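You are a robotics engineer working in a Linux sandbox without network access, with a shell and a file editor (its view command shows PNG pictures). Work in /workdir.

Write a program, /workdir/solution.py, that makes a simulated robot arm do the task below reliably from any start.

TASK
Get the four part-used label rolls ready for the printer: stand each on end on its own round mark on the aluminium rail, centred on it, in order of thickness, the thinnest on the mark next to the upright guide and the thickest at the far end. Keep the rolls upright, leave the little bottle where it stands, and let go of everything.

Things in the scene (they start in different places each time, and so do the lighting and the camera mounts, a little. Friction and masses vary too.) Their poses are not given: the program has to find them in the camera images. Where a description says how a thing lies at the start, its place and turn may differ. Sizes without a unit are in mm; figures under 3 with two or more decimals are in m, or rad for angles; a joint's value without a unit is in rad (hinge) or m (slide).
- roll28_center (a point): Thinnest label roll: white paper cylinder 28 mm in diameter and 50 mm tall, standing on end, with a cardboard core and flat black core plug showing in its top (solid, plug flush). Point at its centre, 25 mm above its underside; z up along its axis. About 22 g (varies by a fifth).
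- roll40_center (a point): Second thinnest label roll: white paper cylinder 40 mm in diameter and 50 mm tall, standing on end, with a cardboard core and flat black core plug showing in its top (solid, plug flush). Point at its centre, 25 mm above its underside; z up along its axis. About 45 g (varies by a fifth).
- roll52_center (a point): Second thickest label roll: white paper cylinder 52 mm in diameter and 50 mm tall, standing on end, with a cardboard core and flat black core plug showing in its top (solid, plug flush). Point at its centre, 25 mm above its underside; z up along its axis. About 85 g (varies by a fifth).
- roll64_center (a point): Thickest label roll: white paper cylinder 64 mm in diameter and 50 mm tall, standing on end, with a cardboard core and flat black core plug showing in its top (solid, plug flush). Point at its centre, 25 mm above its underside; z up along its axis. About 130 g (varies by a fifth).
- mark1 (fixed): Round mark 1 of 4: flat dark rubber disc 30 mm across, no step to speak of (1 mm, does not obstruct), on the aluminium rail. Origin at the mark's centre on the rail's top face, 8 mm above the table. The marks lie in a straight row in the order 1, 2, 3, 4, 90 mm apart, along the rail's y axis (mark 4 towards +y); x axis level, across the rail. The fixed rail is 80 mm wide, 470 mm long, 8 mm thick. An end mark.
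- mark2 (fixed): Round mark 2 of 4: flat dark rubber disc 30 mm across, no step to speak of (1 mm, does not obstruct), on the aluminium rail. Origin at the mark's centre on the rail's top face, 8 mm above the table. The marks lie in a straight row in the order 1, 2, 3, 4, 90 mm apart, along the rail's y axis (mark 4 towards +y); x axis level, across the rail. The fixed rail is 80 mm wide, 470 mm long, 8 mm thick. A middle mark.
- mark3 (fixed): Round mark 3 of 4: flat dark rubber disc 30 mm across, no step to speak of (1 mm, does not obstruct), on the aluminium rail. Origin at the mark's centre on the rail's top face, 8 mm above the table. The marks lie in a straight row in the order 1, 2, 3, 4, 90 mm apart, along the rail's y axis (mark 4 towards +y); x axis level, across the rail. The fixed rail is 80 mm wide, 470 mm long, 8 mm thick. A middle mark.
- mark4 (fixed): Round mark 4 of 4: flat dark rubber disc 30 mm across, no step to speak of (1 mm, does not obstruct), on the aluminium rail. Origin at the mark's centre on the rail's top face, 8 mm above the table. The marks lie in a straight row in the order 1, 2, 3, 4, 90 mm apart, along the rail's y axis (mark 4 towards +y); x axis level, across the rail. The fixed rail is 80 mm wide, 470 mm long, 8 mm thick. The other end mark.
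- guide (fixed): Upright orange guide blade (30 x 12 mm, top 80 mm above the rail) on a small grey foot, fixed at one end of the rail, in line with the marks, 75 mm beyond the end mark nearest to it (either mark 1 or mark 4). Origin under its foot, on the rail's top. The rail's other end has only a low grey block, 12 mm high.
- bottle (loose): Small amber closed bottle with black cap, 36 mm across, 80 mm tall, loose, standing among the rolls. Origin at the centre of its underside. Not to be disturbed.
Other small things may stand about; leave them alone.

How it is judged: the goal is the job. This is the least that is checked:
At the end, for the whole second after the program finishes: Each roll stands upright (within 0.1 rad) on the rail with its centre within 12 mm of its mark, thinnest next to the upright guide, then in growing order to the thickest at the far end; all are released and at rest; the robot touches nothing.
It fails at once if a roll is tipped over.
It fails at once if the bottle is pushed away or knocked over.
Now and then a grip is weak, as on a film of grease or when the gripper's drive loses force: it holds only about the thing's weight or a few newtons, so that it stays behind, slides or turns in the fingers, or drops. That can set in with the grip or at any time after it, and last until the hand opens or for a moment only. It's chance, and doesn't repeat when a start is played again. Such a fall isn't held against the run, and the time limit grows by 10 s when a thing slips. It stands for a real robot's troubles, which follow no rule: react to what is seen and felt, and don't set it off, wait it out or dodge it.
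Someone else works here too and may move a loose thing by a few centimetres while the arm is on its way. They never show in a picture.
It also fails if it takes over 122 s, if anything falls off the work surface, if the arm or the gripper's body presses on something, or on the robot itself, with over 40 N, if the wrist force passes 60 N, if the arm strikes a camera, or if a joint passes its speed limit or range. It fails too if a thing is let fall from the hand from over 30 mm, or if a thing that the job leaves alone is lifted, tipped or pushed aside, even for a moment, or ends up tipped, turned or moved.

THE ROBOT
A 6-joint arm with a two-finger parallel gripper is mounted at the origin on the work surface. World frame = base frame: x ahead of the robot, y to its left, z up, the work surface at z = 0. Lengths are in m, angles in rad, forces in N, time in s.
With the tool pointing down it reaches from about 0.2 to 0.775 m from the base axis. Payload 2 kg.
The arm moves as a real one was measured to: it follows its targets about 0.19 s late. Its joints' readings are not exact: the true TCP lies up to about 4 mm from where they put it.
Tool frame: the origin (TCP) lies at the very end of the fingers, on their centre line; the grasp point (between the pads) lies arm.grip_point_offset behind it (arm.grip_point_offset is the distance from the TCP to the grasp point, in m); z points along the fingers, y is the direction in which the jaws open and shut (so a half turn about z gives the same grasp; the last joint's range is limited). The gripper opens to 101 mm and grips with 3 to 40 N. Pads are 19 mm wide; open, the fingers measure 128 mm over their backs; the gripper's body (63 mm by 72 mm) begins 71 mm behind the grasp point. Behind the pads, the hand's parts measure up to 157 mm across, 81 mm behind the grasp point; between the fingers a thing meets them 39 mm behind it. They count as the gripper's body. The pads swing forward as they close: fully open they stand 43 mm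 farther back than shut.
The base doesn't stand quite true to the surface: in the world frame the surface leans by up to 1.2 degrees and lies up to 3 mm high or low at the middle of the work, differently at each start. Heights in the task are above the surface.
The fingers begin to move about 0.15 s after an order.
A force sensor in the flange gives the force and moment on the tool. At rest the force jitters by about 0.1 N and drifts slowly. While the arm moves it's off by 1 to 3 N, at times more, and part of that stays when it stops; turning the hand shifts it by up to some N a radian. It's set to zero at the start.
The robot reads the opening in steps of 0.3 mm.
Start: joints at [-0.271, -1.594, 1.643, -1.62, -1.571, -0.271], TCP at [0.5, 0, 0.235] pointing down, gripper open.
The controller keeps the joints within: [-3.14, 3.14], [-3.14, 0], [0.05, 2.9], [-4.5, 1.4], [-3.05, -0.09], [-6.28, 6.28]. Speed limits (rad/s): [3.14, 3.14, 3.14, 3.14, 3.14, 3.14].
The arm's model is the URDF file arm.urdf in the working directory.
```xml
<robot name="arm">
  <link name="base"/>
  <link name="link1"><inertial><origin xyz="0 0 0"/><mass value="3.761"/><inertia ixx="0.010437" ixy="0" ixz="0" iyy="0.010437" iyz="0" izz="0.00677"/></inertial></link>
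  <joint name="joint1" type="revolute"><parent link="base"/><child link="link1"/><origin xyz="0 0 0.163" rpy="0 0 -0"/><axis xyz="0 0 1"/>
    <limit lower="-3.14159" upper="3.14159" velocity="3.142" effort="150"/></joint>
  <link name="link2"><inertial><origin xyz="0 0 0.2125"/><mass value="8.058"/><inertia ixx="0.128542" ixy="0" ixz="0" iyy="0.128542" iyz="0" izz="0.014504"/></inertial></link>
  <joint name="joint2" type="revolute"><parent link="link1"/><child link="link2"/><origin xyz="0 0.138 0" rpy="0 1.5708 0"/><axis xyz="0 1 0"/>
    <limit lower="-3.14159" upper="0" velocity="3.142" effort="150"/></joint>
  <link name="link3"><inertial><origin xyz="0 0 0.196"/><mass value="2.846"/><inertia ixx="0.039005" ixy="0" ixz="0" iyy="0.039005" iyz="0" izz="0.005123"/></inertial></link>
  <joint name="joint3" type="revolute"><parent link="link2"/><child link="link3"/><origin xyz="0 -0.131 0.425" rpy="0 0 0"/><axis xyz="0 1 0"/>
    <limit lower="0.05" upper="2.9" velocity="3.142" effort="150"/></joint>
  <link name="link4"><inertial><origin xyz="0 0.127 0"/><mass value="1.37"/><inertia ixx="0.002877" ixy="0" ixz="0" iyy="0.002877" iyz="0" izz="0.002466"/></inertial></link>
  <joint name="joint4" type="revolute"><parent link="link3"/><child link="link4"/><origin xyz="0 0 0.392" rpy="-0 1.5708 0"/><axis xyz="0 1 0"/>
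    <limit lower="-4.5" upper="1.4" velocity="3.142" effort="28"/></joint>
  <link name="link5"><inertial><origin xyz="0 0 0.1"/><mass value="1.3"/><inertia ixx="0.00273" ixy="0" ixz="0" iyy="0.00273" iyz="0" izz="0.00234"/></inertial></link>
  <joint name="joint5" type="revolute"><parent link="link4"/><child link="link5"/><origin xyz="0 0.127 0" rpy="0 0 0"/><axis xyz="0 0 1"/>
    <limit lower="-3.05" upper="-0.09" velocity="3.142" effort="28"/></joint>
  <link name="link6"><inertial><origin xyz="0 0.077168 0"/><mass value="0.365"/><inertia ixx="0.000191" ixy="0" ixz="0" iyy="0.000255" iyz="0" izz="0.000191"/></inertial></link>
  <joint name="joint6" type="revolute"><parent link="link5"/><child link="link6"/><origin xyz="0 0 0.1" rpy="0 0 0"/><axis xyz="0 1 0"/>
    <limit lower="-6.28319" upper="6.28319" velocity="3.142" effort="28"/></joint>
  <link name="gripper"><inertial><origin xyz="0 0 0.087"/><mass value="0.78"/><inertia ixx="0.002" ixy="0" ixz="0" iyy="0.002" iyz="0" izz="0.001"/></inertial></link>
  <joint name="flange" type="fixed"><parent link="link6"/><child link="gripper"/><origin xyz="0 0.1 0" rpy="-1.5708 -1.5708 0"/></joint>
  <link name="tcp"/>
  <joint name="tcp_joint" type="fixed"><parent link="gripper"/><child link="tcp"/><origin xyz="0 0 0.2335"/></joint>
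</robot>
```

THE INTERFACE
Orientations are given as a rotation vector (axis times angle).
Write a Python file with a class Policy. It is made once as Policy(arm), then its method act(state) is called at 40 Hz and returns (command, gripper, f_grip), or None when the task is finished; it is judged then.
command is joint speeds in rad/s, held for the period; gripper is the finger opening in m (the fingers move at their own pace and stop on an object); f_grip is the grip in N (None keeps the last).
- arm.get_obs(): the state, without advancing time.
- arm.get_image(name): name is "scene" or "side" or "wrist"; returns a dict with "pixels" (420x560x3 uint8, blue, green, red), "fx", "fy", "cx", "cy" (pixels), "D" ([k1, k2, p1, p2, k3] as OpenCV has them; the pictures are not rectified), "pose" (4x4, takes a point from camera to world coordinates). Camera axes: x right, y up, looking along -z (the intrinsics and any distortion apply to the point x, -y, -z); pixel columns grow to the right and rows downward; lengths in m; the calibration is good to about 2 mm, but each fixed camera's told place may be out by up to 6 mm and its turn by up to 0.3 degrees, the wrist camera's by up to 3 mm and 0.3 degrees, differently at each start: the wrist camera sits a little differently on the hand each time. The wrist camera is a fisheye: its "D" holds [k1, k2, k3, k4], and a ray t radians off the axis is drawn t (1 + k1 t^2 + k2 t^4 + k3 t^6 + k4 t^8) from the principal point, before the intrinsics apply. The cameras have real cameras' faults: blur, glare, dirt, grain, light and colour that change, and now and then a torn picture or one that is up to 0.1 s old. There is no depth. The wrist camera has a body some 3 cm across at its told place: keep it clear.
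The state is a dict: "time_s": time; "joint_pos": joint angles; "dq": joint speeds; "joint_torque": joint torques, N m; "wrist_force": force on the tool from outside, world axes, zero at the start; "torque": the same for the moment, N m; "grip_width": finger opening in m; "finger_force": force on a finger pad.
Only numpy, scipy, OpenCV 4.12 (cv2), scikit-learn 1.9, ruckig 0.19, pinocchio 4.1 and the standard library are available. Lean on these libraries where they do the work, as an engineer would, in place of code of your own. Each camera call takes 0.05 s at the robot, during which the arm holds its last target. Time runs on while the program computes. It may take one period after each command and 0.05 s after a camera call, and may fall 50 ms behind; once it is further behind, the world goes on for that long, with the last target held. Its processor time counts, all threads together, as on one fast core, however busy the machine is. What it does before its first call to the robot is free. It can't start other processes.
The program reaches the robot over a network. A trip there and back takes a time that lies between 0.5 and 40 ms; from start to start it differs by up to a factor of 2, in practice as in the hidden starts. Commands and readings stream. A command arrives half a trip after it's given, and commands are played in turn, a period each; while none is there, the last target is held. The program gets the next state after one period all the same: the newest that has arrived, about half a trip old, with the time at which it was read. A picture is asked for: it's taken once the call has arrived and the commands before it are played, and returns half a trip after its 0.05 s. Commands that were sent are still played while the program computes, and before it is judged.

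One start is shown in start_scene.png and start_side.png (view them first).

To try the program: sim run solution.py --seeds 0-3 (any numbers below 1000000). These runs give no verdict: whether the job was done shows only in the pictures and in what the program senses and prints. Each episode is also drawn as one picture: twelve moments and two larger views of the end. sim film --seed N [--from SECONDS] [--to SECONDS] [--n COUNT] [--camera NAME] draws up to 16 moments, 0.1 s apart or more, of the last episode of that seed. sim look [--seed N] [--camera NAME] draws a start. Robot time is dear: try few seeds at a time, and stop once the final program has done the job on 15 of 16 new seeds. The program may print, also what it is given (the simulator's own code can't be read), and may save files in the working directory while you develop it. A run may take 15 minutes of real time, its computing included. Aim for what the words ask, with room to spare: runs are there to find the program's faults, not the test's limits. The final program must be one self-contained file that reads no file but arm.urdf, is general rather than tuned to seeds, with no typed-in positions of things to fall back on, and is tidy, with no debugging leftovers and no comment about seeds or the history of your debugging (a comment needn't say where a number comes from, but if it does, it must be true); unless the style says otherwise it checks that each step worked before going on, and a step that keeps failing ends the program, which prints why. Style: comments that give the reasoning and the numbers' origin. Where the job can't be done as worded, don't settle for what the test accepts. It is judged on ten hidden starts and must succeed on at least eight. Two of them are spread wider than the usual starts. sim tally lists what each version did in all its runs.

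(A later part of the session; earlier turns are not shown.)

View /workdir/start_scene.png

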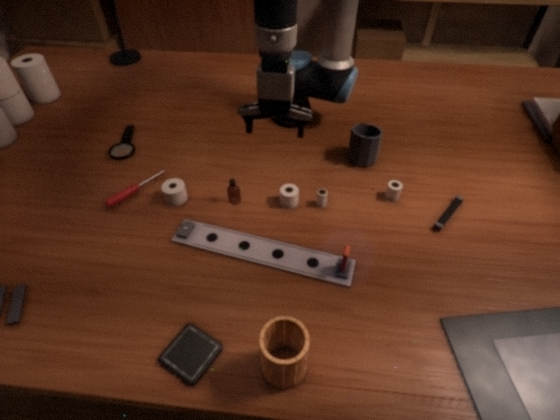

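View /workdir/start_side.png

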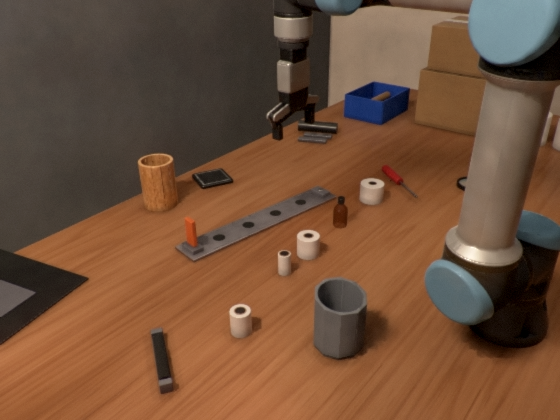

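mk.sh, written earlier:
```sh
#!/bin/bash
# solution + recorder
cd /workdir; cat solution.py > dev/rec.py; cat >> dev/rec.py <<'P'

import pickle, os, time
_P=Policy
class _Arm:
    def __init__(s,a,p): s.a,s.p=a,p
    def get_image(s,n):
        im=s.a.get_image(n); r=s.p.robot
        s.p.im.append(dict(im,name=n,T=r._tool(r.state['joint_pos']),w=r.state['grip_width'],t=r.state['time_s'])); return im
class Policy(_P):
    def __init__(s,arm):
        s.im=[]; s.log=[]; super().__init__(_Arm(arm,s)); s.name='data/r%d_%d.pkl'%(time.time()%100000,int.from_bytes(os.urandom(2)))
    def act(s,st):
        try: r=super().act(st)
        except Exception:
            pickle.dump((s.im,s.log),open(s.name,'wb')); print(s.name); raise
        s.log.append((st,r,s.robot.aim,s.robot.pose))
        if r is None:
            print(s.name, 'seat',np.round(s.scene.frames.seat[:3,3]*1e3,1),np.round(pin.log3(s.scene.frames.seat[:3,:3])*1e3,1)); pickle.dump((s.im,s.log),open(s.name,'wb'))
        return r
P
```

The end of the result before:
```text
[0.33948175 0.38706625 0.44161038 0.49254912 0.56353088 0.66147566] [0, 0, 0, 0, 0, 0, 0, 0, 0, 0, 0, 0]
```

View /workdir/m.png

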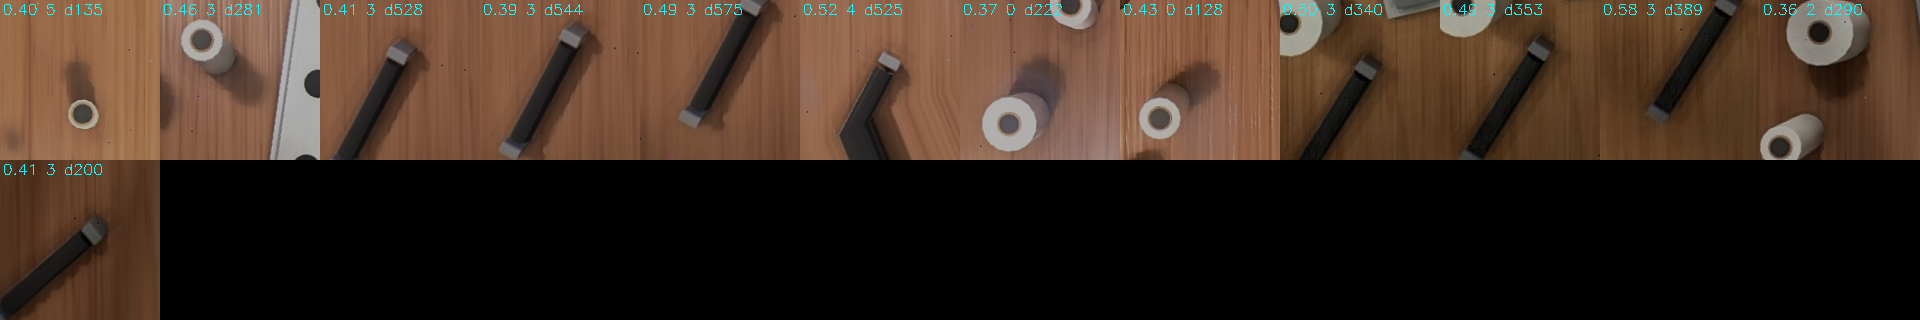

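```bash
cd /workdir; PYTHONPATH=dev python - <<'E'
from ed import *
rep('''    return np.mean(log_level(outside[:, 1]) - log_level(inside[:, 1]) > 0.1)
''','''    share = np.mean(log_level(outside[:, 1]) - log_level(inside[:, 1]) > 0.1)
    # Black things are dark too.  They are only marked down, since glare greys the amber.
    return share if np.median(warmth(inside)) > 0.4 * warmth(view.wood) else 0.6 * share
''')
rep("DIAMETERS[roll] / 2 + BOTTLE_RADIUS\n","DIAMETERS[roll] / 2 + 0.7 * BOTTLE_RADIUS\n")
rep("if not self._find_bottle(views):","if self._find_bottle(views) < (1 if last else 3) * BOTTLE_SURE**2:")
between('        """Take the place that the views support most."""',"    def _map_clutter",'''        """Take the place that the views support most; returns its sum of squared scores."""
        found = [f for view in views for f in self._bottles(view, view.footprint(0.002))]
        if not found:
            return 0
        support = [sum(s**2 for s, other in found if np.linalg.norm(other - xy) < 0.008)
                   for _, xy in found]
        self.bottle = found[np.argmax(support)][1]
        return max(support)

''')
rep('''        A roll needs two sightings that agree on its size and place, and the guide a clear
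        lead over the other end.  After the `last` view there can be, less will do.
''','''        A roll needs two sightings that agree on its size and place, the bottle about two
        good ones, and the guide a clear lead over the other end.  When the `last` view
        has been taken, less will do.
''')
between("        found = self._bottles(view, Grid.around","    # ---- room",'''        self._update_bottle(view)
        return set(range(4)) - {held} - unseen

    def _update_bottle(self, view):
        """Follow the bottle, but only while its old place is in sight: with that hidden, a
        shadow nearby might be taken for it."""
        if view.colour_at(np.r_[self.bottle, SHOULDER_HEIGHT / 2]) is None:
            return
        found = self._bottles(view, Grid.around(self.bottle, NUDGE + 0.02, 0.002))
        score, xy = max(found, key=lambda f: f[0], default=(0, None))
        if score > BOTTLE_SURE:
            self.bottle = xy

''')
rep("BOTTLE_SURE = 0.4\n","BOTTLE_SURE = 0.38  # in recorded pictures, 19 in 20 plain views of the bottle score more\n")
rep('''# A roll that slips sinks 35 mm before it leaves the pads.  It is carried that much and a
# little more above what it crosses, so it never drags, but no higher, so it falls gently.
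CARRY_CLEARANCE = 0.040
# The thinnest roll would topple if it landed with over about 0.35 m/s sideways.''','''# A roll that slips sinks 35 mm before it leaves the pads.  It is carried 10 mm more than
# that above what it crosses, so it never drags, but no higher, so it falls only a little.
CARRY_CLEARANCE = 0.045
# By its energy of tipping, the thinnest roll topples if it lands with 0.35 m/s sideways.''')
rep("each side of a roll on the way down: twice the camera's worst error","each side of a roll on the way down: over twice the stated errors")
rep('''TIP_HEIGHT = 0.015  # above a roll's underside: the pads' middle is then just above its
#                     centre of mass, so that it hangs upright even in a weak grip
''','''# The fingertips' height above a roll's underside.  The pads' middle is then just above its
# centre of mass, so that it hangs upright even in a weak grip.
TIP_HEIGHT = 0.015
''')
rep("CYCLE_TIME = 18.0  # s; one pick and place, with a margin","CYCLE_TIME = 24.0  # s; one pick and place (about 14), the last inspection, and a margin")
rep("TIME_LIMIT - CYCLE_TIME - 6","TIME_LIMIT - CYCLE_TIME")
rep('''AROUND = heading(np.linspace(0, 2 * np.pi, 48, endpoint=False)).T


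def turned''','''def turned''')
rep('''# A roll or mark in one picture''','''AROUND = np.array([(np.cos(a), np.sin(a)) for a in np.arange(48) * np.pi / 24])  # 48 spokes
# A roll or mark in one picture''')
rep('''    """The slope at each cell as a complex number of size about 1, so that an edge counts by
    its direction alone, in glare too.  Slopes under 4 % a cell are grain and count for less."""
    slope = cv2.Sobel(level, cv2.CV_32F, 1, 0, scale=1 / 8) + 1j * cv2.Sobel(level, cv2.CV_32F, 0, 1, scale=1 / 8)
''','''    """The slope at each cell as a complex number of size about 1, so that an edge counts by
    its direction alone, in glare too.  Slopes under 4 % a cell are grain and count less."""
    slope = (cv2.Sobel(level, cv2.CV_32F, 1, 0) + 1j * cv2.Sobel(level, cv2.CV_32F, 0, 1)) / 8
''')
rep('''    return sum(cv2.filter2D(part(edges).astype(np.float32), -1, part(kernel)) for part in (np.real, np.imag))''','''    return sum(cv2.filter2D(part(edges).astype(np.float32), -1, part(kernel))
               for part in (np.real, np.imag))''')
rep('''        xy = xy + np.linalg.lstsq(AROUND * weights[:, None], shifts * weights, rcond=None)[0].clip(-step, step)
''','''        error = np.linalg.lstsq(AROUND * weights[:, None], shifts * weights, rcond=None)[0]
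        xy = xy + error.clip(-step, step)
''')
rep('''    trials = Grid.around(xy, 0.0021''','''    # First coarsely, by trying a few centres; then by least squares.
    trials = Grid.around(xy, 0.0021''')
rep('''        return values / (np.sqrt(np.einsum("csrk,csrk->cs", values, values))[..., None, None] + 1e-3)
''','''        sizes = np.sqrt(np.einsum("csrk,csrk->cs", values, values))
        return values / (sizes[..., None, None] + 1e-3)
''')
rep("np.sum(slope**2)","(np.sum(slope**2) + 1e-9)")
rep('''        scores.append(ring_score(edge_field(log_level(picture[..., 1]), in_sight), BOTTLE_RADIUS / grid.step))
''','''        edges = edge_field(log_level(picture[..., 1]), in_sight)
        scores.append(ring_score(edges, BOTTLE_RADIUS / grid.step))
''')
rep("  # over 1.5 mm, at 6.5 to 13","  # steps over 1.5 mm")
rep('''        rims = []
''','''        rims = []  # the drop in blue, of which paper has much and wood little
''')
rep('''    """Red over blue, in logarithms: about 0 for grey things, about 1 for the wood."""''','''    """Red over blue, in logarithms: about 0 for grey things, well above that for the wood."""''')
rep('''                kind = min(gone, key=lambda roll: distance(roll, xy), default=kind if kind == sought else None)
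''','''                if gone or kind != sought:
                    kind = min(gone, key=lambda roll: distance(roll, xy), default=None)
''')
rep('''        def face(half, y0, y1, back):''','''        def face(half, y0, y1, back):  # a level rectangle, `back` behind the TCP''')
rep('''        """Mask of the pixels that the hand's pads, links and body do not cover."""''','''        """Mask of the pixels that the hand's pads, links and body do not cover.

        The parts are rough convex shapes, sized to cover the hand in its own pictures.
        """''')
rep('''        middle = pose[:2, 3] - 0.25''','''        # The camera leans back toward the fingers, so it sees more on that side.
        middle = pose[:2, 3] - 0.25''')
rep('''def workspace(step):
''','''def workspace(step):
    """The part of the table in front of the base that is searched."""
''')
rep("        noise = 0.0004  # of one sighting, on the table: a third of a pixel","        noise = 0.0004  # of one sighting, on the table: about a third of a pixel")
rep('''        d = DIAMETERS[roll]

        lost = partial''','''        d = DIAMETERS[roll]
        lost = partial''')
rep('''where it slipped.  Ends with the hand open."""''','''where it slipped.  Ends with the hand empty."""''')
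rep('''        """Grip the roll between the jaws and set it on its mark, or else leave it standing
        where it slipped.''','''        """Grip the roll between the jaws and set it on its mark, or else leave it
        where it slipped.''')
rep("so each mm shows as half a mm of shift toward the camera","so each mm shows as about half a mm of sideways shift")
rep('''        yield from self._set_down(roll, MARK_TOP - below, sunk(now))
''','''        if self._mark_gap(roll) < 0:
            self._say("something has been moved onto its mark; taking it back", roll)
            yield from robot.follow(poses[::-1], CARRY_SPEED, 0.6, lost)
            scene.rolls[roll] = robot.pose[:2] + turned(offset, robot.pose[3])
            yield from self._set_down(roll, floor - below, sunk(None))
            return
        yield from self._set_down(roll, MARK_TOP - below, sunk(now))
''')
rep("        It goes in three stages with a look before each and after the last, because the\n        roll or a neighbour may be moved at any time.","        The hand looks from above, again just over the roll and again when it is down,\n        because the roll or a neighbour may be moved at any time.")
rep("(0, 0, 0.8, -0.8, 1.6)[(attempt - 1) % 5]","(0, 0, 0.8, -0.8, 1.6)[attempt - 1]")
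rep('''        self.robot.wait(0.2)''' if False else "        yield from self.robot.wait(0.2)\n\n    def _survey","        yield from self.robot.settle()\n\n    def _survey")
rep("no landing felt: it slid up in a weak grip","no landing felt; a weak grip lets it slide up in the pads")
rep("    def _arrange(self):\n",'''    def _arrange(self):
        """Set rolls until a look at the whole row shows all four on their marks."""
''')
rep("    def _survey(self):\n",'''    def _survey(self):
        """Look from the start pose and the survey poses, and on until all is found."""
''')
rep("        # A radian of yaw counts as the distance covered in 0.6 s: at most 1.7 rad/s.","        # A radian of yaw counts as the distance covered in 0.6 s, so it is at most 1.7 rad/s.")
save()
E
python dev/bt.py; python dev/off.py data/r* | grep pkl; awk 'length>108' solution.py; python -m pyflakes solution.py 2>&1 | head; sed -n '/def update/,/def _update_bottle/p' solution.py
```

```text
[0.26530712 0.38216503 0.42695864 0.48872518 0.56299259 0.66147566] [0, 1, 0, 0, 0, 0, 0, 0, 0, 0, 0, 0]
data/r14330_13017.pkl None t 1.7 0.59
data/r14330_15794.pkl None t 1.64 0.57
data/r14330_43803.pkl None t 1.63 0.54
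data/r14330_65231.pkl None t 1.58 0.55
data/r14419_19481.pkl None t 1.61 0.56
data/r14419_22036.pkl None t 1.64 0.56
data/r14419_54105.pkl None t 1.52 0.6
data/r14419_63895.pkl None t 1.56 0.62
data/r14482_14038.pkl None t 1.6 0.57
data/r14491_45684.pkl None t 1.68 0.55
data/r14493_64041.pkl None t 1.68 0.6
data/r14502_22353.pkl None t 1.73 0.59
    def update(self, view, held=None, sought=None):
        """Take in a new picture; returns the rolls seen standing in it.

        The `sought` roll may turn up anywhere, the others only near where they were.
        """
        def distance(roll, xy):
            return np.linalg.norm(xy - self.rolls[roll])

        unseen, others = set(range(4)) - {held}, []
        for s in find_rolls(view):
            xy = self.standing_place(s)
            # From close by, a mark on the aluminium looks like a core in paper.  And the
            # held roll's core, being higher, would seem to stand some way behind the hand.
            to_marks = np.linalg.norm(self.along_rail(MARKS_ALONG) - view.hit(s.ray, MARK_TOP), axis=1)
            if (to_marks.min() < 0.01 * np.linalg.norm(s.ray) + 0.001
                    or held is not None and distance(held, xy) < 0.045):
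                continue
            same = [roll for roll in unseen if distance(roll, xy) < 0.012]  # no other fits so near
            if same:
                self.rolls[same[0]] = xy
                unseen.remove(same[0])
            elif s.score > 0.35 and all(distance(roll, xy) > 0.012 for roll in range(4)):
                others.append((s.kind, xy))
        for kind, xy in others:  # rolls that have moved
            if self.off_rail(xy) < 0.01:
                # The rim is no guide here: take the nearest roll that is not where it was.
                gone = [roll for roll in unseen if distance(roll, xy) < NUDGE and (
                    roll == sought or view.colour_at(np.r_[self.rolls[roll], ROLL_HEIGHT]) is not None)]
                if gone or kind != sought:
                    kind = min(gone, key=lambda roll: distance(roll, xy), default=None)
            if kind in unseen and (kind == sought or distance(kind, xy) < NUDGE):
                self.rolls[kind] = xy
                unseen.remove(kind)

        self._update_bottle(view)
        return set(range(4)) - {held} - unseen

    def _update_bottle(self, view):
```

```bash
cd /workdir; cp m.png m2.png; PYTHONPATH=dev python - <<'E'
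from ed import *
rep("DIAMETERS[roll] / 2 + 0.7 * BOTTLE_RADIUS\n","DIAMETERS[roll] / 2 + BOTTLE_RADIUS\n")
between('        """Follow the bottle, but only',"    # ---- room",'''        """Follow the bottle, but only if its old place is in sight and shows no sign of it:
        a shadow nearby can look much like it."""
        if view.colour_at(np.r_[self.bottle, SHOULDER_HEIGHT / 2]) is None:
            return
        found = self._bottles(view, Grid.around(self.bottle, NUDGE + 0.02, 0.002))
        still = [(score, xy) for score, xy in found
                 if score > 0.6 * BOTTLE_SURE and np.linalg.norm(xy - self.bottle) < 0.006]
        score, xy = max(still or found, key=lambda f: f[0], default=(0, None))
        if score > BOTTLE_SURE:
            self.bottle = xy

''')
rep("BOTTLE_SURE = 0.38  # in recorded pictures, 19 in 20 plain","BOTTLE_SURE = 0.4  # in recorded pictures, 9 in 10 plain")
save()
E
python dev/bt.py; sim run solution.py --seeds 100-107 | grep -vE "stands [01]\."
```

```text
[0.26530712 0.38216503 0.42695864 0.48872518 0.56299259 0.66147566] [0, 0, 0, 0, 0, 0, 0, 0, 0, 0, 0, 0]
seed 100: ran (84.31 s, 5.61 s of it while the program computed)
  peaks (forces smoothed over 0.04 s; joint_speed as a share of its limit): {'wrist_N': 10.96, 'joint_speed': 0.57}
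  printed:
    [ 41.8 s] 28 mm roll: slips at the lift; gripping it again
    [ 43.7 s] 28 mm roll: no landing felt; a weak grip lets it slide up in the pads
    [ 45.5 s] 28 mm roll: stands 278.5 mm off its mark
    [ 61.1 s] 64 mm roll: it or a neighbour has moved
    [ 64.7 s] 64 mm roll: it or a neighbour has moved
    [ 82.9 s] done; the rolls are seen 0.7, 0.5, 0.6, 0.8 mm off their marks
seed 101: ran (67.07 s, 4.09 s of it while the program computed)
  peaks (forces smoothed over 0.04 s; joint_speed as a share of its limit): {'wrist_N': 10.68, 'joint_speed': 0.55}
  printed:
    [ 65.6 s] done; the rolls are seen 0.3, 0.2, 0.5, 0.3 mm off their marks
seed 102: ran (68.05 s, 4.5 s of it while the program computed)
  peaks (forces smoothed over 0.04 s; joint_speed as a share of its limit): {'wrist_N': 12.72, 'joint_speed': 0.52}; upsets: ['roll28 was moved 26 mm at 13.2 s']
  printed:
    [ 66.6 s] done; the rolls are seen 0.3, 0.4, 0.3, 0.6 mm off their marks
seed 103: ran (67.48 s, 4.38 s of it while the program computed)
  peaks (forces smoothed over 0.04 s; joint_speed as a share of its limit): {'wrist_N': 12.47, 'joint_speed': 0.5}; upsets: ['roll28 was moved 18 mm at 11.5 s']
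  printed:
    [ 66.0 s] done; the rolls are seen 0.5, 0.4, 0.4, 0.5 mm off their marks
seed 104: ran (69.45 s, 5.16 s of it while the program computed)
  peaks (forces smoothed over 0.04 s; joint_speed as a share of its limit): {'wrist_N': 20.86, 'joint_speed': 0.48}
  printed:
    [ 68.0 s] done; the rolls are seen 1.1, 0.4, 0.6, 0.9 mm off their marks
seed 105: ran (67.61 s, 4.18 s of it while the program computed)
  peaks (forces smoothed over 0.04 s; joint_speed as a share of its limit): {'wrist_N': 11.26, 'joint_speed': 0.53}; upsets: ['roll28 was moved 29 mm at 11.5 s']
  printed:
    [ 66.2 s] done; the rolls are seen 0.4, 0.5, 0.7, 0.2 mm off their marks
seed 106: ran (76.21 s, 4.61 s of it while the program computed)
  peaks (forces smoothed over 0.04 s; joint_speed as a share of its limit): {'wrist_N': 11.07, 'joint_speed': 0.42}
  printed:
    [ 57.5 s] 40 mm roll: slips at the lift; gripping it again
    [ 59.3 s] 40 mm roll: no landing felt; a weak grip lets it slide up in the pads
    [ 61.2 s] 40 mm roll: stands 269.4 mm off its mark
    [ 74.7 s] done; the rolls are seen 0.7, 0.6, 0.6, 0.5 mm off their marks
seed 107: ran (68.27 s, 4.28 s of it while the program computed)
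  peaks (forces smoothed over 0.04 s; joint_speed as a share of its limit): {'wrist_N': 10.95, 'joint_speed': 0.5}
  printed:
    [ 66.8 s] done; the rolls are seen 0.2, 0.5, 0.4, 0.6 mm off their marks
seed 100 drawn, picture: /workdir/pics/film_31_100.png
seed 101 drawn, picture: /workdir/pics/film_31_101.png
seed 102 drawn, picture: /workdir/pics/film_31_102.png
seed 103 drawn, picture: /workdir/pics/film_31_103.png
seed 104 drawn, picture: /workdir/pics/film_31_104.png
seed 105 drawn, picture: /workdir/pics/film_31_105.png
seed 106 drawn, picture: /workdir/pics/film_31_106.png
seed 107 drawn, picture: /workdir/pics/film_31_107.png
8 run
```

```bash
cd /workdir; dev/mk.sh; sim run dev/rec.py --seeds 100,104 | grep -vE "stands [01]\." | tee o.txt; F=($(grep -o 'data/r[0-9_]*.pkl' o.txt)); python dev/ev.py ${F[@]}; python dev/replay.py ${F[0]} | tail -16; python - ${F[1]} <<'E'
import pickle,numpy as np,sys
im,log=pickle.load(open(sys.argv[1],'rb'))
F=np.array([np.linalg.norm(l[0]['wrist_force']) for l in log]); print([(round(log[k][0]['time_s'],2),round(F[k]),round(log[k][0]['grip_width']*1e3),round(log[k][3][2]*1e3,1)) for k in np.nonzero(F>15)[0]])
E
```

View /workdir/m.png

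```text
seed 100: ran (75.73 s, 5.17 s of it while the program computed)
  peaks (forces smoothed over 0.04 s; joint_speed as a share of its limit): {'wrist_N': 10.9, 'joint_speed': 0.57}
  printed:
    [ 52.5 s] 64 mm roll: it or a neighbour has moved
    [ 56.1 s] 64 mm roll: it or a neighbour has moved
    [ 74.2 s] done; the rolls are seen 0.7, 0.5, 0.6, 0.8 mm off their marks
    data/r15500_56290.pkl seat [0.4 1.8 0.9] [0.4 1.3 0.4]
seed 104: ran (69.38 s, 5.09 s of it while the program computed)
  peaks (forces smoothed over 0.04 s; joint_speed as a share of its limit): {'wrist_N': 20.82, 'joint_speed': 0.48}
  printed:
    [ 67.8 s] done; the rolls are seen 1.1, 0.4, 0.6, 0.9 mm off their marks
    data/r15500_44416.pkl seat [0.6 1.6 1.1] [-1.6  0.4 -0.1]
seed 100 drawn, picture: /workdir/pics/film_33_100.png
seed 104 drawn, picture: /workdir/pics/film_33_104.png
2 run
data/r15500_56290.pkl n 60 miss 4 false 6 wrong 1 t 0.151 in-hand spread 0.23
data/r15500_44416.pkl n 62 miss 7 false 6 wrong 3 t 0.161 in-hand spread 0.15
50.6 w84 [406. 250. 145.] 3[406. 250.] | B
52.2 w84 [406. 250.  39.] | B
52.5 w84 [406. 250.  39.] | B
53.9 w84 [406. 250. 145.] 3[406. 250.] | B
54.3 w84 [406. 250. 145.] 3[406. 250.] | B
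55.8 w84 [406. 250.  39.] | B
56.1 w84 [406. 250.  39.] | B
57.5 w84 [406. 250. 145.] 3[406. 250.] | B
59.1 w84 [406. 250. 145.] 3[406. 249.] | B
60.7 w84 [406. 249.  39.] 3[406. 249.] | B
62.1 w84 [406. 249.   3.] 3[406. 249.] | B
62.8 w63 [406. 249.   3.] 3[406. 249.] | B
63.6 w63 [406. 249.  14.] 3[410. 242.] | B
68.4 w63 [ 614. -196.   56.] 2[ 635. -108.] | B
72.1 w84 [ 614. -196.  145.] 2[ 635. -108.] 3[ 614. -196.] | B 0.73[ 412. -135.]
74.2 w84 [616. -57. 150.] 3[ 615. -195.] None[656. -20.] 2[ 635. -108.] 2[676.  68.] | B
[(21.53, 21, 27, np.float64(20.1)), (21.56, 27, 27, np.float64(20.1)), (21.58, 23, 27, np.float64(20.1)), (21.61, 18, 27, np.float64(20.1)), (21.63, 15, 27, np.float64(20.2)), (28.24, 23, 63, np.float64(2.5)), (34.23, 16, 63, np.float64(11.6)), (42.84, 19, 52, np.float64(6.8)), (48.52, 17, 51, np.float64(15.5)), (48.54, 15, 51, np.float64(15.5)), (56.97, 15, 39, np.float64(10.0)), (63.21, 15, 39, np.float64(18.9)), (63.23, 18, 39, np.float64(18.9)), (63.26, 15, 39, np.float64(18.9))]
```

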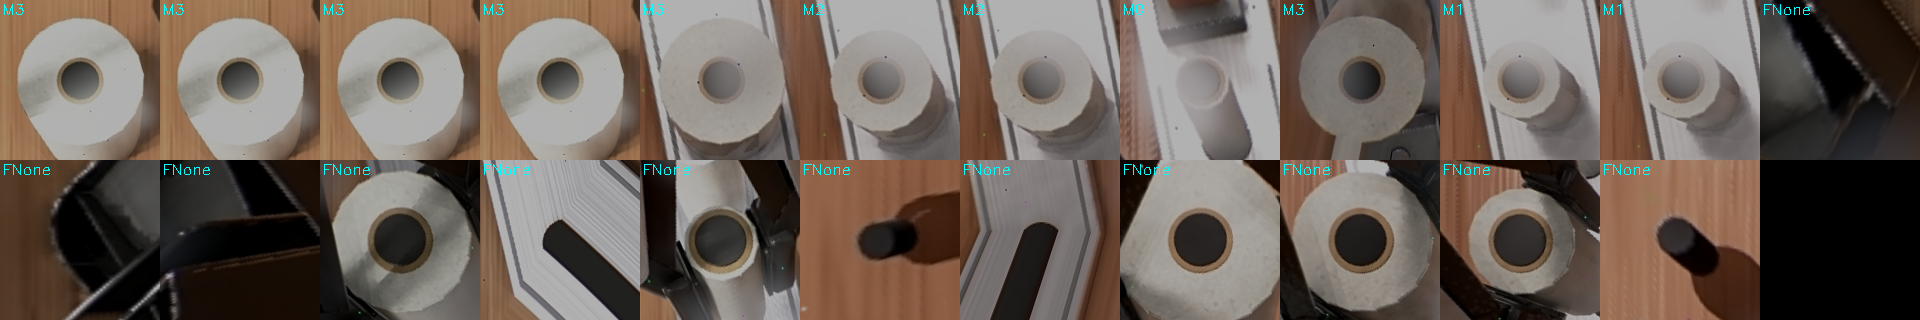

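```bash
cd /workdir; PYTHONPATH=dev python - <<'E'
from ed import *
rep("        # A core is flat inside and has a sharp edge; a round shadow fades evenly.\n","        # A core is flat inside and has a sharp edge; a round shadow fades evenly.  The mean\n        # over the spokes cancels a sheen that runs across the plug.\n")
rep("1.5 * (np.median(np.abs(level[:, 13] - level[:, 4])) + 0.02)","1.5 * (abs(np.mean(level[:, 13] - level[:, 4])) + 0.02)")
rep("robot.lower(pose, 0.012, 3.0, lost)","robot.lower(pose, 0.008, 3.0, lost)")
rep("it or a neighbour has moved","not seen where it was, or a neighbour has come too near")
rep('''                self._say("touched something" if touched else "not seen where it was, or a neighbour has come too near", roll)''','''                self._say("touched something" if touched else
                          "not seen where it was, or a neighbour has come too near", roll)''')
save()
E
python dev/ev.py
```

View /workdir/m.png

```text
data/r14330_13017.pkl n 47 miss 1 false 6 wrong 0 t 0.166 in-hand spread 0.09
data/r14330_15794.pkl n 45 miss 0 false 6 wrong 1 t 0.155 in-hand spread 0.45
data/r14330_43803.pkl n 44 miss 0 false 4 wrong 0 t 0.144 in-hand spread 0.24
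data/r14330_65231.pkl n 46 miss 0 false 1 wrong 2 t 0.157 in-hand spread 0.24
data/r14419_19481.pkl n 38 miss 0 false 1 wrong 1 t 0.148 in-hand spread 0.14
data/r14419_22036.pkl n 47 miss 0 false 4 wrong 0 t 0.157 in-hand spread 0.28
data/r14419_54105.pkl n 46 miss 0 false 4 wrong 0 t 0.147 in-hand spread 0.23
data/r14419_63895.pkl n 69 miss 0 false 3 wrong 4 t 0.159 in-hand spread 0.16
data/r14482_14038.pkl n 58 miss 0 false 11 wrong 1 t 0.155 in-hand spread 0.26
data/r14491_45684.pkl n 41 miss 0 false 3 wrong 5 t 0.148 in-hand spread 0.25
data/r14493_64041.pkl n 22 miss 0 false 2 wrong 0 t 0.133 in-hand spread 0.00
data/r14502_22353.pkl n 47 miss 0 false 6 wrong 1 t 0.168 in-hand spread 0.48
data/r15500_44416.pkl n 62 miss 2 false 8 wrong 3 t 0.156 in-hand spread 0.15
data/r15500_56290.pkl n 60 miss 0 false 6 wrong 1 t 0.153 in-hand spread 0.25
```

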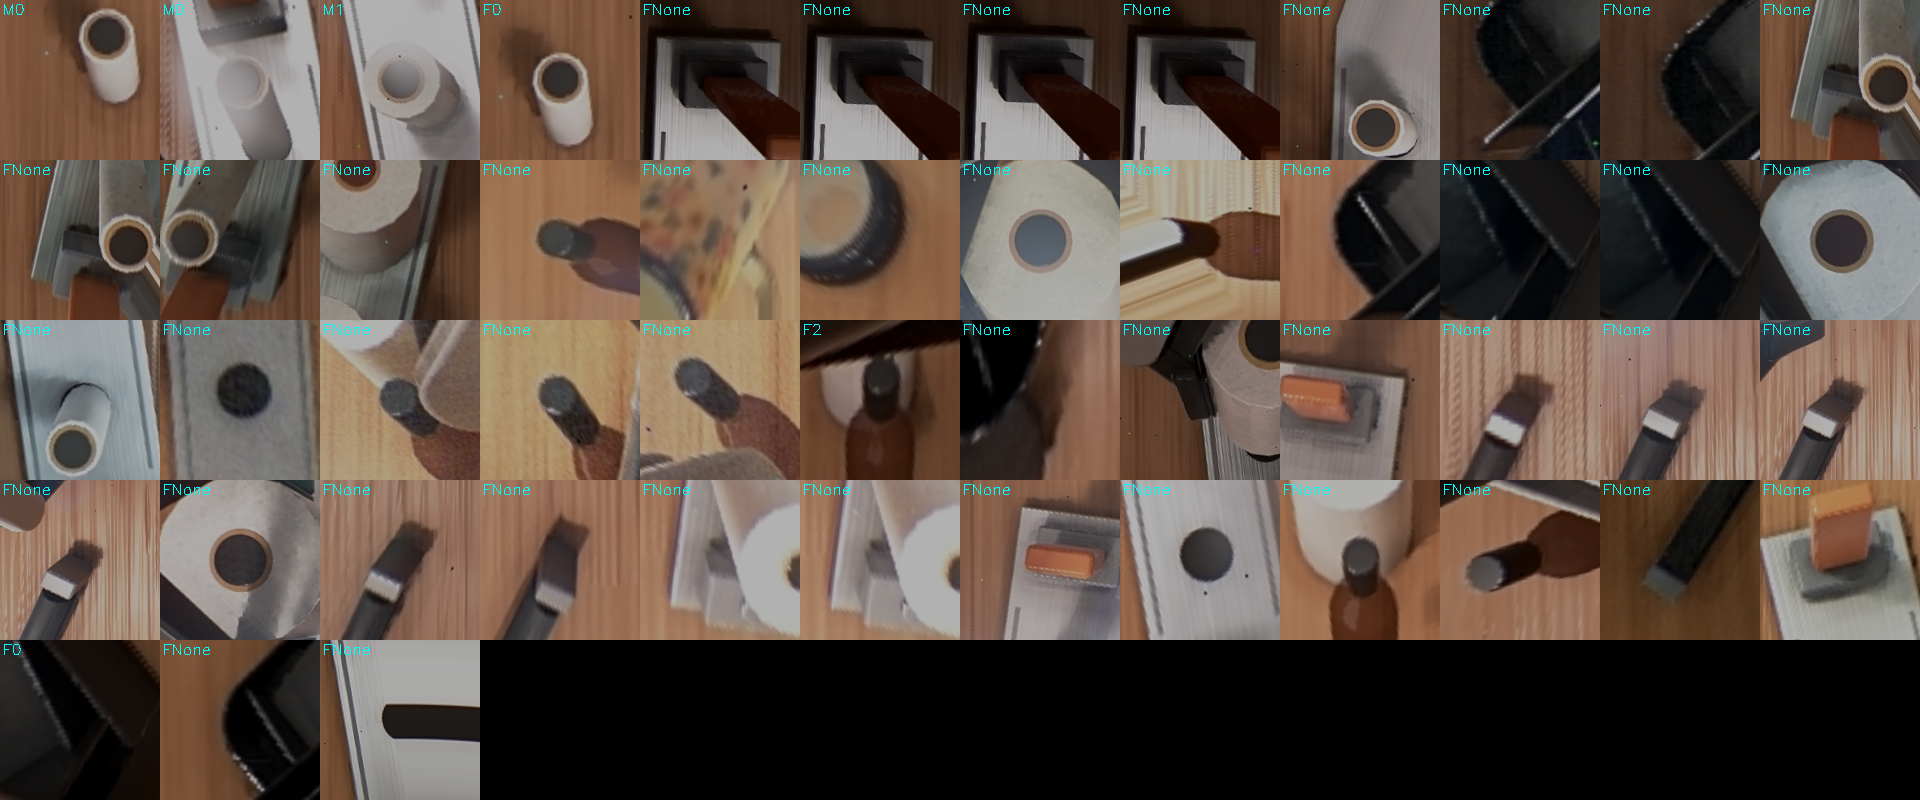

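```bash
cd /workdir; sim run solution.py --seeds 200-207 | grep -vE "stands [01]\.|printed"; sim run solution.py --seeds 208-215 | grep -vE "stands [01]\.|printed"
```

```text
seed 200: stopped at 122.01 s: out of time (122.01 s, 10.22 s of it while the program computed)
  peaks (forces smoothed over 0.04 s; joint_speed as a share of its limit): {'wrist_N': 8.46, 'joint_speed': 0.59}
    [ 81.6 s] 52 mm roll: could not line the hand up
seed 201: ran (66.28 s, 4.34 s of it while the program computed)
  peaks (forces smoothed over 0.04 s; joint_speed as a share of its limit): {'wrist_N': 7.53, 'joint_speed': 0.58}
    [ 64.8 s] done; the rolls are seen 0.5, 0.5, 0.1, 0.5 mm off their marks
seed 202: ran (68.45 s, 4.42 s of it while the program computed)
  peaks (forces smoothed over 0.04 s; joint_speed as a share of its limit): {'wrist_N': 9.77, 'joint_speed': 0.5}
    [ 67.0 s] done; the rolls are seen 0.4, 0.3, 0.5, 0.6 mm off their marks
seed 203: ran (67.63 s, 4.42 s of it while the program computed)
  peaks (forces smoothed over 0.04 s; joint_speed as a share of its limit): {'wrist_N': 8.36, 'joint_speed': 0.54}; upsets: ['roll28 was moved 23 mm at 14.0 s']
    [ 66.2 s] done; the rolls are seen 0.4, 0.8, 0.2, 0.4 mm off their marks
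seed 204: ran (68.18 s, 4.28 s of it while the program computed)
  peaks (forces smoothed over 0.04 s; joint_speed as a share of its limit): {'wrist_N': 7.85, 'joint_speed': 0.58}
    [ 66.7 s] done; the rolls are seen 0.3, 0.1, 0.4, 0.4 mm off their marks
seed 205: ran (68.94 s, 4.72 s of it while the program computed)
  peaks (forces smoothed over 0.04 s; joint_speed as a share of its limit): {'wrist_N': 8.32, 'joint_speed': 0.57}; upsets: ['roll28 was moved 21 mm at 13.4 s']
    [ 67.5 s] done; the rolls are seen 1.0, 1.1, 0.4, 1.1 mm off their marks
seed 206: ran (66.99 s, 4.09 s of it while the program computed)
  peaks (forces smoothed over 0.04 s; joint_speed as a share of its limit): {'wrist_N': 9.49, 'joint_speed': 0.57}; upsets: ['roll28 was moved 22 mm at 50.2 s']
    [ 65.5 s] done; the rolls are seen 0.8, 0.4, 0.9, 0.2 mm off their marks
seed 207: ran (69.07 s, 4.39 s of it while the program computed)
  peaks (forces smoothed over 0.04 s; joint_speed as a share of its limit): {'wrist_N': 8.12, 'joint_speed': 0.58}; upsets: ['roll28 was moved 16 mm at 0.9 s']
    [ 67.6 s] done; the rolls are seen 0.4, 0.6, 0.4, 0.7 mm off their marks
seed 200 drawn, picture: /workdir/pics/film_41_200.png
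seed 201 drawn, picture: /workdir/pics/film_41_201.png
seed 202 drawn, picture: /workdir/pics/film_41_202.png
seed 203 drawn, picture: /workdir/pics/film_41_203.png
seed 204 drawn, picture: /workdir/pics/film_41_204.png
seed 205 drawn, picture: /workdir/pics/film_41_205.png
seed 206 drawn, picture: /workdir/pics/film_41_206.png
seed 207 drawn, picture: /workdir/pics/film_41_207.png
8 run
seed 208: ran (68.12 s, 4.02 s of it while the program computed)
  peaks (forces smoothed over 0.04 s; joint_speed as a share of its limit): {'wrist_N': 7.79, 'joint_speed': 0.58}
    [ 66.7 s] done; the rolls are seen 0.5, 0.5, 0.1, 0.3 mm off their marks
seed 209: ran (68.43 s, 4.16 s of it while the program computed)
  peaks (forces smoothed over 0.04 s; joint_speed as a share of its limit): {'wrist_N': 7.27, 'joint_speed': 0.54}
    [ 67.0 s] done; the rolls are seen 0.3, 0.5, 0.3, 0.6 mm off their marks
seed 210: ran (68.84 s, 4.34 s of it while the program computed)
  peaks (forces smoothed over 0.04 s; joint_speed as a share of its limit): {'wrist_N': 8.09, 'joint_speed': 0.58}; upsets: ['roll28 was moved 23 mm at 11.5 s']
    [ 67.4 s] done; the rolls are seen 0.9, 0.5, 0.2, 0.1 mm off their marks
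seed 211: ran (72.56 s, 4.26 s of it while the program computed)
  peaks (forces smoothed over 0.04 s; joint_speed as a share of its limit): {'wrist_N': 7.81, 'joint_speed': 0.5}; upsets: ['roll28 was moved 22 mm at 39.8 s']
    [ 71.1 s] done; the rolls are seen 0.2, 0.5, 0.6, 0.4 mm off their marks
seed 212: ran (68.0 s, 3.98 s of it while the program computed)
  peaks (forces smoothed over 0.04 s; joint_speed as a share of its limit): {'wrist_N': 8.45, 'joint_speed': 0.58}
    [ 66.6 s] done; the rolls are seen 0.2, 0.1, 0.2, 0.3 mm off their marks
seed 213: ran (68.04 s, 4.18 s of it while the program computed)
  peaks (forces smoothed over 0.04 s; joint_speed as a share of its limit): {'wrist_N': 8.74, 'joint_speed': 0.52}
    [ 66.6 s] done; the rolls are seen 0.6, 0.5, 0.4, 0.3 mm off their marks
seed 214: ran (85.33 s, 5.79 s of it while the program computed)
  peaks (forces smoothed over 0.04 s; joint_speed as a share of its limit): {'wrist_N': 7.93, 'joint_speed': 0.55}; upsets: ['roll28 was moved 24 mm at 30.4 s']
    [ 36.9 s] 28 mm roll: slips at the lift; gripping it again
    [ 39.4 s] 28 mm roll: no landing felt; a weak grip lets it slide up in the pads
    [ 41.3 s] 28 mm roll: stands 254.7 mm off its mark
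    [ 83.9 s] done; the rolls are seen 0.1, 0.2, 0.3, 0.8 mm off their marks
seed 215: ran (69.52 s, 4.36 s of it while the program computed)
  peaks (forces smoothed over 0.04 s; joint_speed as a share of its limit): {'wrist_N': 9.22, 'joint_speed': 0.51}; upsets: ['roll28 was moved 25 mm at 0.9 s']
    [ 68.0 s] done; the rolls are seen 0.6, 1.1, 0.7, 0.6 mm off their marks
seed 208 drawn, picture: /workdir/pics/film_49_208.png
seed 209 drawn, picture: /workdir/pics/film_49_209.png
seed 210 drawn, picture: /workdir/pics/film_49_210.png
seed 211 drawn, picture: /workdir/pics/film_49_211.png
seed 212 drawn, picture: /workdir/pics/film_49_212.png
seed 213 drawn, picture: /workdir/pics/film_49_213.png
seed 214 drawn, picture: /workdir/pics/film_49_214.png
seed 215 drawn, picture: /workdir/pics/film_49_215.png
8 run
```

```bash
cd /workdir; dev/mk.sh; sed -i "s/^        s.log.append((st,r/        if st['time_s']>45: r=None\n&/" dev/rec.py; sim run dev/rec.py --seeds 200 | tee o.txt; F=$(grep -o 'data/r[0-9_]*.pkl' o.txt); python dev/replay.py $F | head -30; python dev/off.py $F; python dev/show.py $F 0 22
```

View /workdir/pics/film_41_200.png

```text
seed 200: ran (46.31 s, 3.85 s of it while the program computed)
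  peaks (forces smoothed over 0.04 s; joint_speed as a share of its limit): {'wrist_N': 8.61, 'joint_speed': 0.59}
  printed:
    [ 25.3 s] 28 mm roll: stands 0.3 mm off its mark
    data/r16084_16804.pkl seat [0.5 0.3 0. ] [-1.4 -2.8 -1.8]
seed 200 drawn, picture: /workdir/pics/film_50_200.png
1 run
data/r16084_16804.pkl None [464. 250.]
12.4 w48 [ 414. -198.  145.] 0[ 414. -197.] | B
13.8 w48 [ 414. -197.   55.] 0[ 414. -197.] | B
15.3 w48 [ 414. -197.   12.] 0[ 413. -197.] | B
16.0 w27 [ 414. -197.   13.] 0[ 413. -197.] | B
16.8 w27 [ 414. -197.   24.] 0[ 412. -205.] | B
21.3 w27 [626. 240.  66.] None[413. 184.] | B 0.49[464. 252.]
25.3 w48 [626. 240. 145.] 1[413. 184.] 2[424. 101.] None[626. 240.] | B 0.68[464. 251.]
26.9 w72 [424. 101. 145.] 1[413. 183.] | B
27.1 w72 [424. 101. 145.] 1[413. 183.] | B
28.8 w72 [395.  94. 180.] 1[413. 183.] | B 0.52[464. 250.]
29.0 w72 [395.  94. 180.] 1[413. 183.] | B 0.51[464. 250.]
30.7 w72 [414.  72. 180.] 1[413. 183.] | B
30.9 w72 [414.  72. 180.] 1[413. 183.] | B
33.2 w72 [403. 121. 180.] None[626. 240.] 1[413. 183.] | B 0.51[464. 250.]
33.5 w72 [403. 121. 180.] None[626. 240.] 1[413. 183.] | B 0.50[464. 250.]
35.4 w72 [ 440. -240.  270.] | B
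35.6 w72 [ 440. -240.  270.] | B
37.3 w72 [ 610. -130.  270.] 1[413. 183.] None[626. 240.] None[ 366. -323.] | B 0.48[464. 250.]
37.5 w72 [ 610. -130.  270.] 1[413. 183.] 0[627. 240.] 3[ 366. -323.] | B 0.51[464. 250.]
39.2 w72 [610. 130. 270.] 2[425. 101.] None[627. 240.] | B 0.55[464. 251.]
41.1 w72 [425. 101. 145.] 1[413. 183.] | B
41.3 w72 [425. 101. 145.] 1[413. 183.] | B
42.9 w72 [395.  94. 180.] None[413. 183.] | B 0.50[464. 250.]
43.1 w72 [395.  94. 180.] None[413. 183.] | B 0.50[464. 250.]
44.8 w72 [415.  73. 180.] 1[413. 183.] | B
data/r16084_16804.pkl None t 1.51 0.53
 seat [0.5 0.3 0. ] [-1.4 -2.8 -1.8] table [ -2.5 -11.2   0. ] 0.23241937069416568 rail [604.1 106.9 260.6] bottle [464.  250.3]
   0 [ 413.8 -197.7] (0, array([-0.1,  0.2])) (1, array([-0. ,  0.2])) (5, array([0., 0.]))
   1 [413.1 183.1] (0, array([-0.1, -0.1])) (3, array([ 0.1, -0.4])) (4, array([-0.2, -0. ])) (5, array([0., 0.]))
   2 [424.5 100.7] (0, array([-0.2, -0.1])) (3, array([0.1, 0.1])) (4, array([-0.1, -0.1])) (5, array([0., 0.]))
   3 [ 366.  -322.2] (0, array([0.1, 0.1])) (5, array([0., 0.]))
   marks [  0.1   0.1   0.1   0.  197.9   0.    0.2   0.1   0.1   0.1   0.    0.1   0.1   0.1   0.1 202.9   0.1   0.1   0. ]
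   bottle [71.9  0.   0.  56.7 69.6 53.7] [16.3  0.   9.7 21.6 12.6  2.9]
   guide [array([6.7, 5.1, 6.6, 3.8, 6.3]), array([0.3, 0.2, 0.1, 0.2, 0.1])]
    0 [ 0.  63.1] [70.7 25. ] 0.054 0.08
    1 [53.7 26.3] [ 53.7 101.5] 0.054 0.04
    2 [-31.6  25.9] [-31.6 172.1] 0.054 0.04
    3 [-61.1  75.7] [-61.1 152.7] 0.054 0.07
6 None
Traceback (most recent call last):
  File "/workdir/dev/show.py", line 15, in <module>
    for xy in S.find_discs(v,.054,S.CORE_RADIUS):
              ^^^^^^^^^^^^
AttributeError: module 'solution' has no attribute 'find_discs'. Did you mean: 'find_circles'?
```

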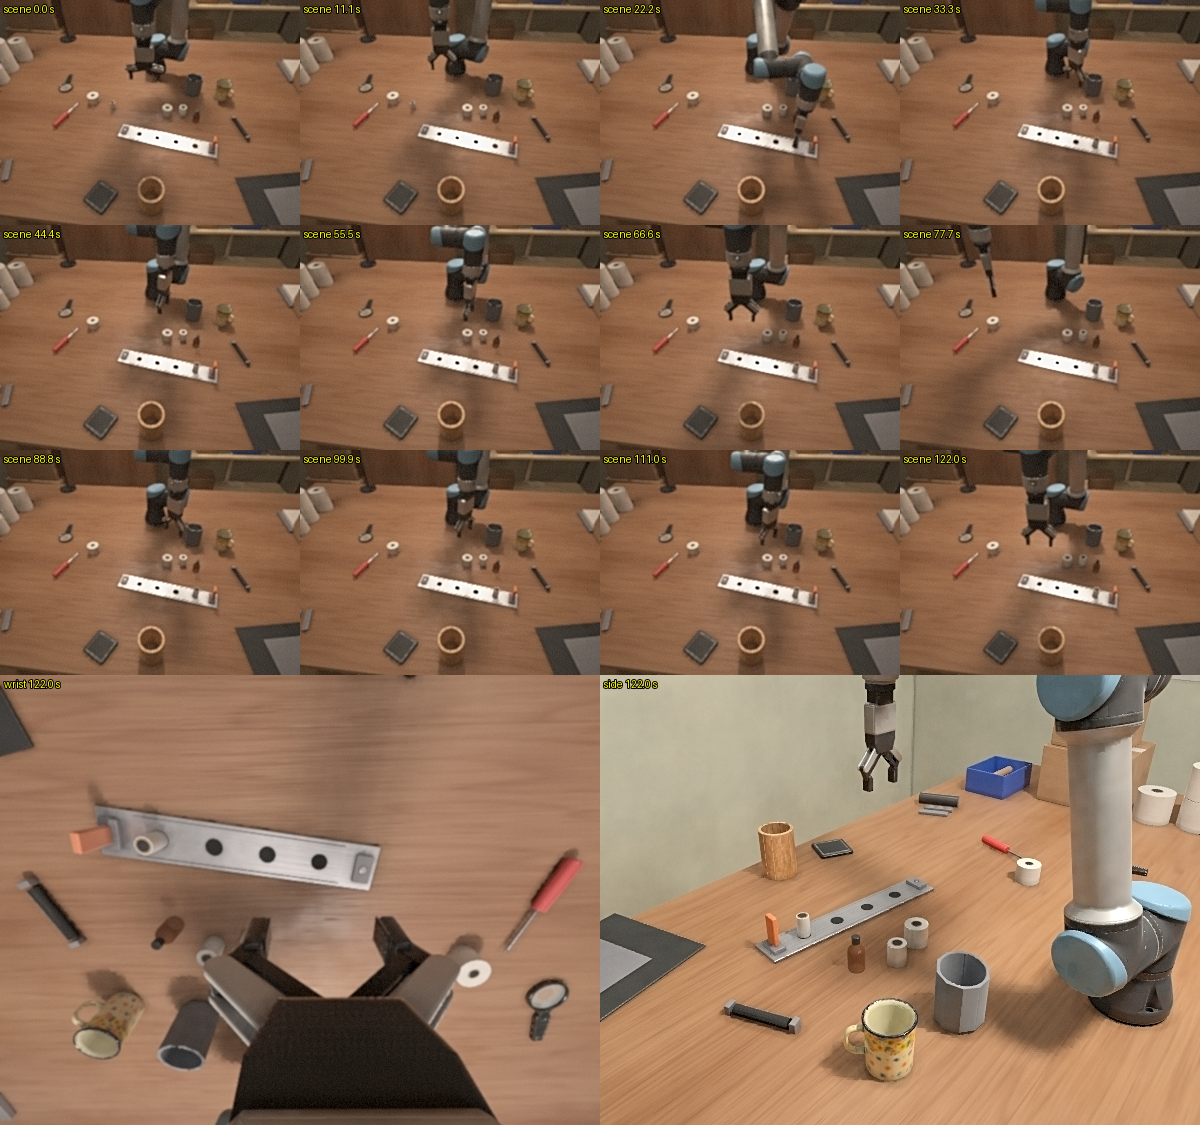

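```bash
cd /workdir; sed -i 's/for xy in S.find_discs(v,.054,S.CORE_RADIUS)/for xy,_ in S.find_circles(v,v.footprint(),.054,S.CORE_RADIUS)/' dev/show.py; python dev/show.py data/r16084_16804.pkl 26 34; python - <<'E'
import sys,pickle,numpy as np
import solution as S
from solution import *
im,log=pickle.load(open('data/r16084_16804.pkl','rb'))
sc=S.Scene(); V=[S.View(i,i['q'],i['w'],sc.frames) for i in im]
sc.build(V[:6],sum([S.find_rolls(v)+S.find_marks(v) for v in V[:6]],[]))
for i,v in zip(im,V):
  if 26<i['t']<34:
    for xy,score in find_circles(v,v.footprint(),.054,CORE_RADIUS):
        if np.linalg.norm(xy-sc.rolls[2])>.01: continue
        radii,colours=spokes(v,xy,.054,.04); band=lambda a,b: colours[:,(radii>=a)&(radii<=b)].mean(1)
        paper=band(.0122,.0135); core=np.minimum.reduce([band(r,r+.001) for r in (.007,.009,.01,.0105)])
        print(i['t'],score,np.percentile(log_level(paper[:,0])-log_level(core[:,0]),20),np.median(warmth(paper)),warmth(v.wood),v.wood,np.median(paper,0))
E
```

View /workdir/m.png

```text
6 None
```

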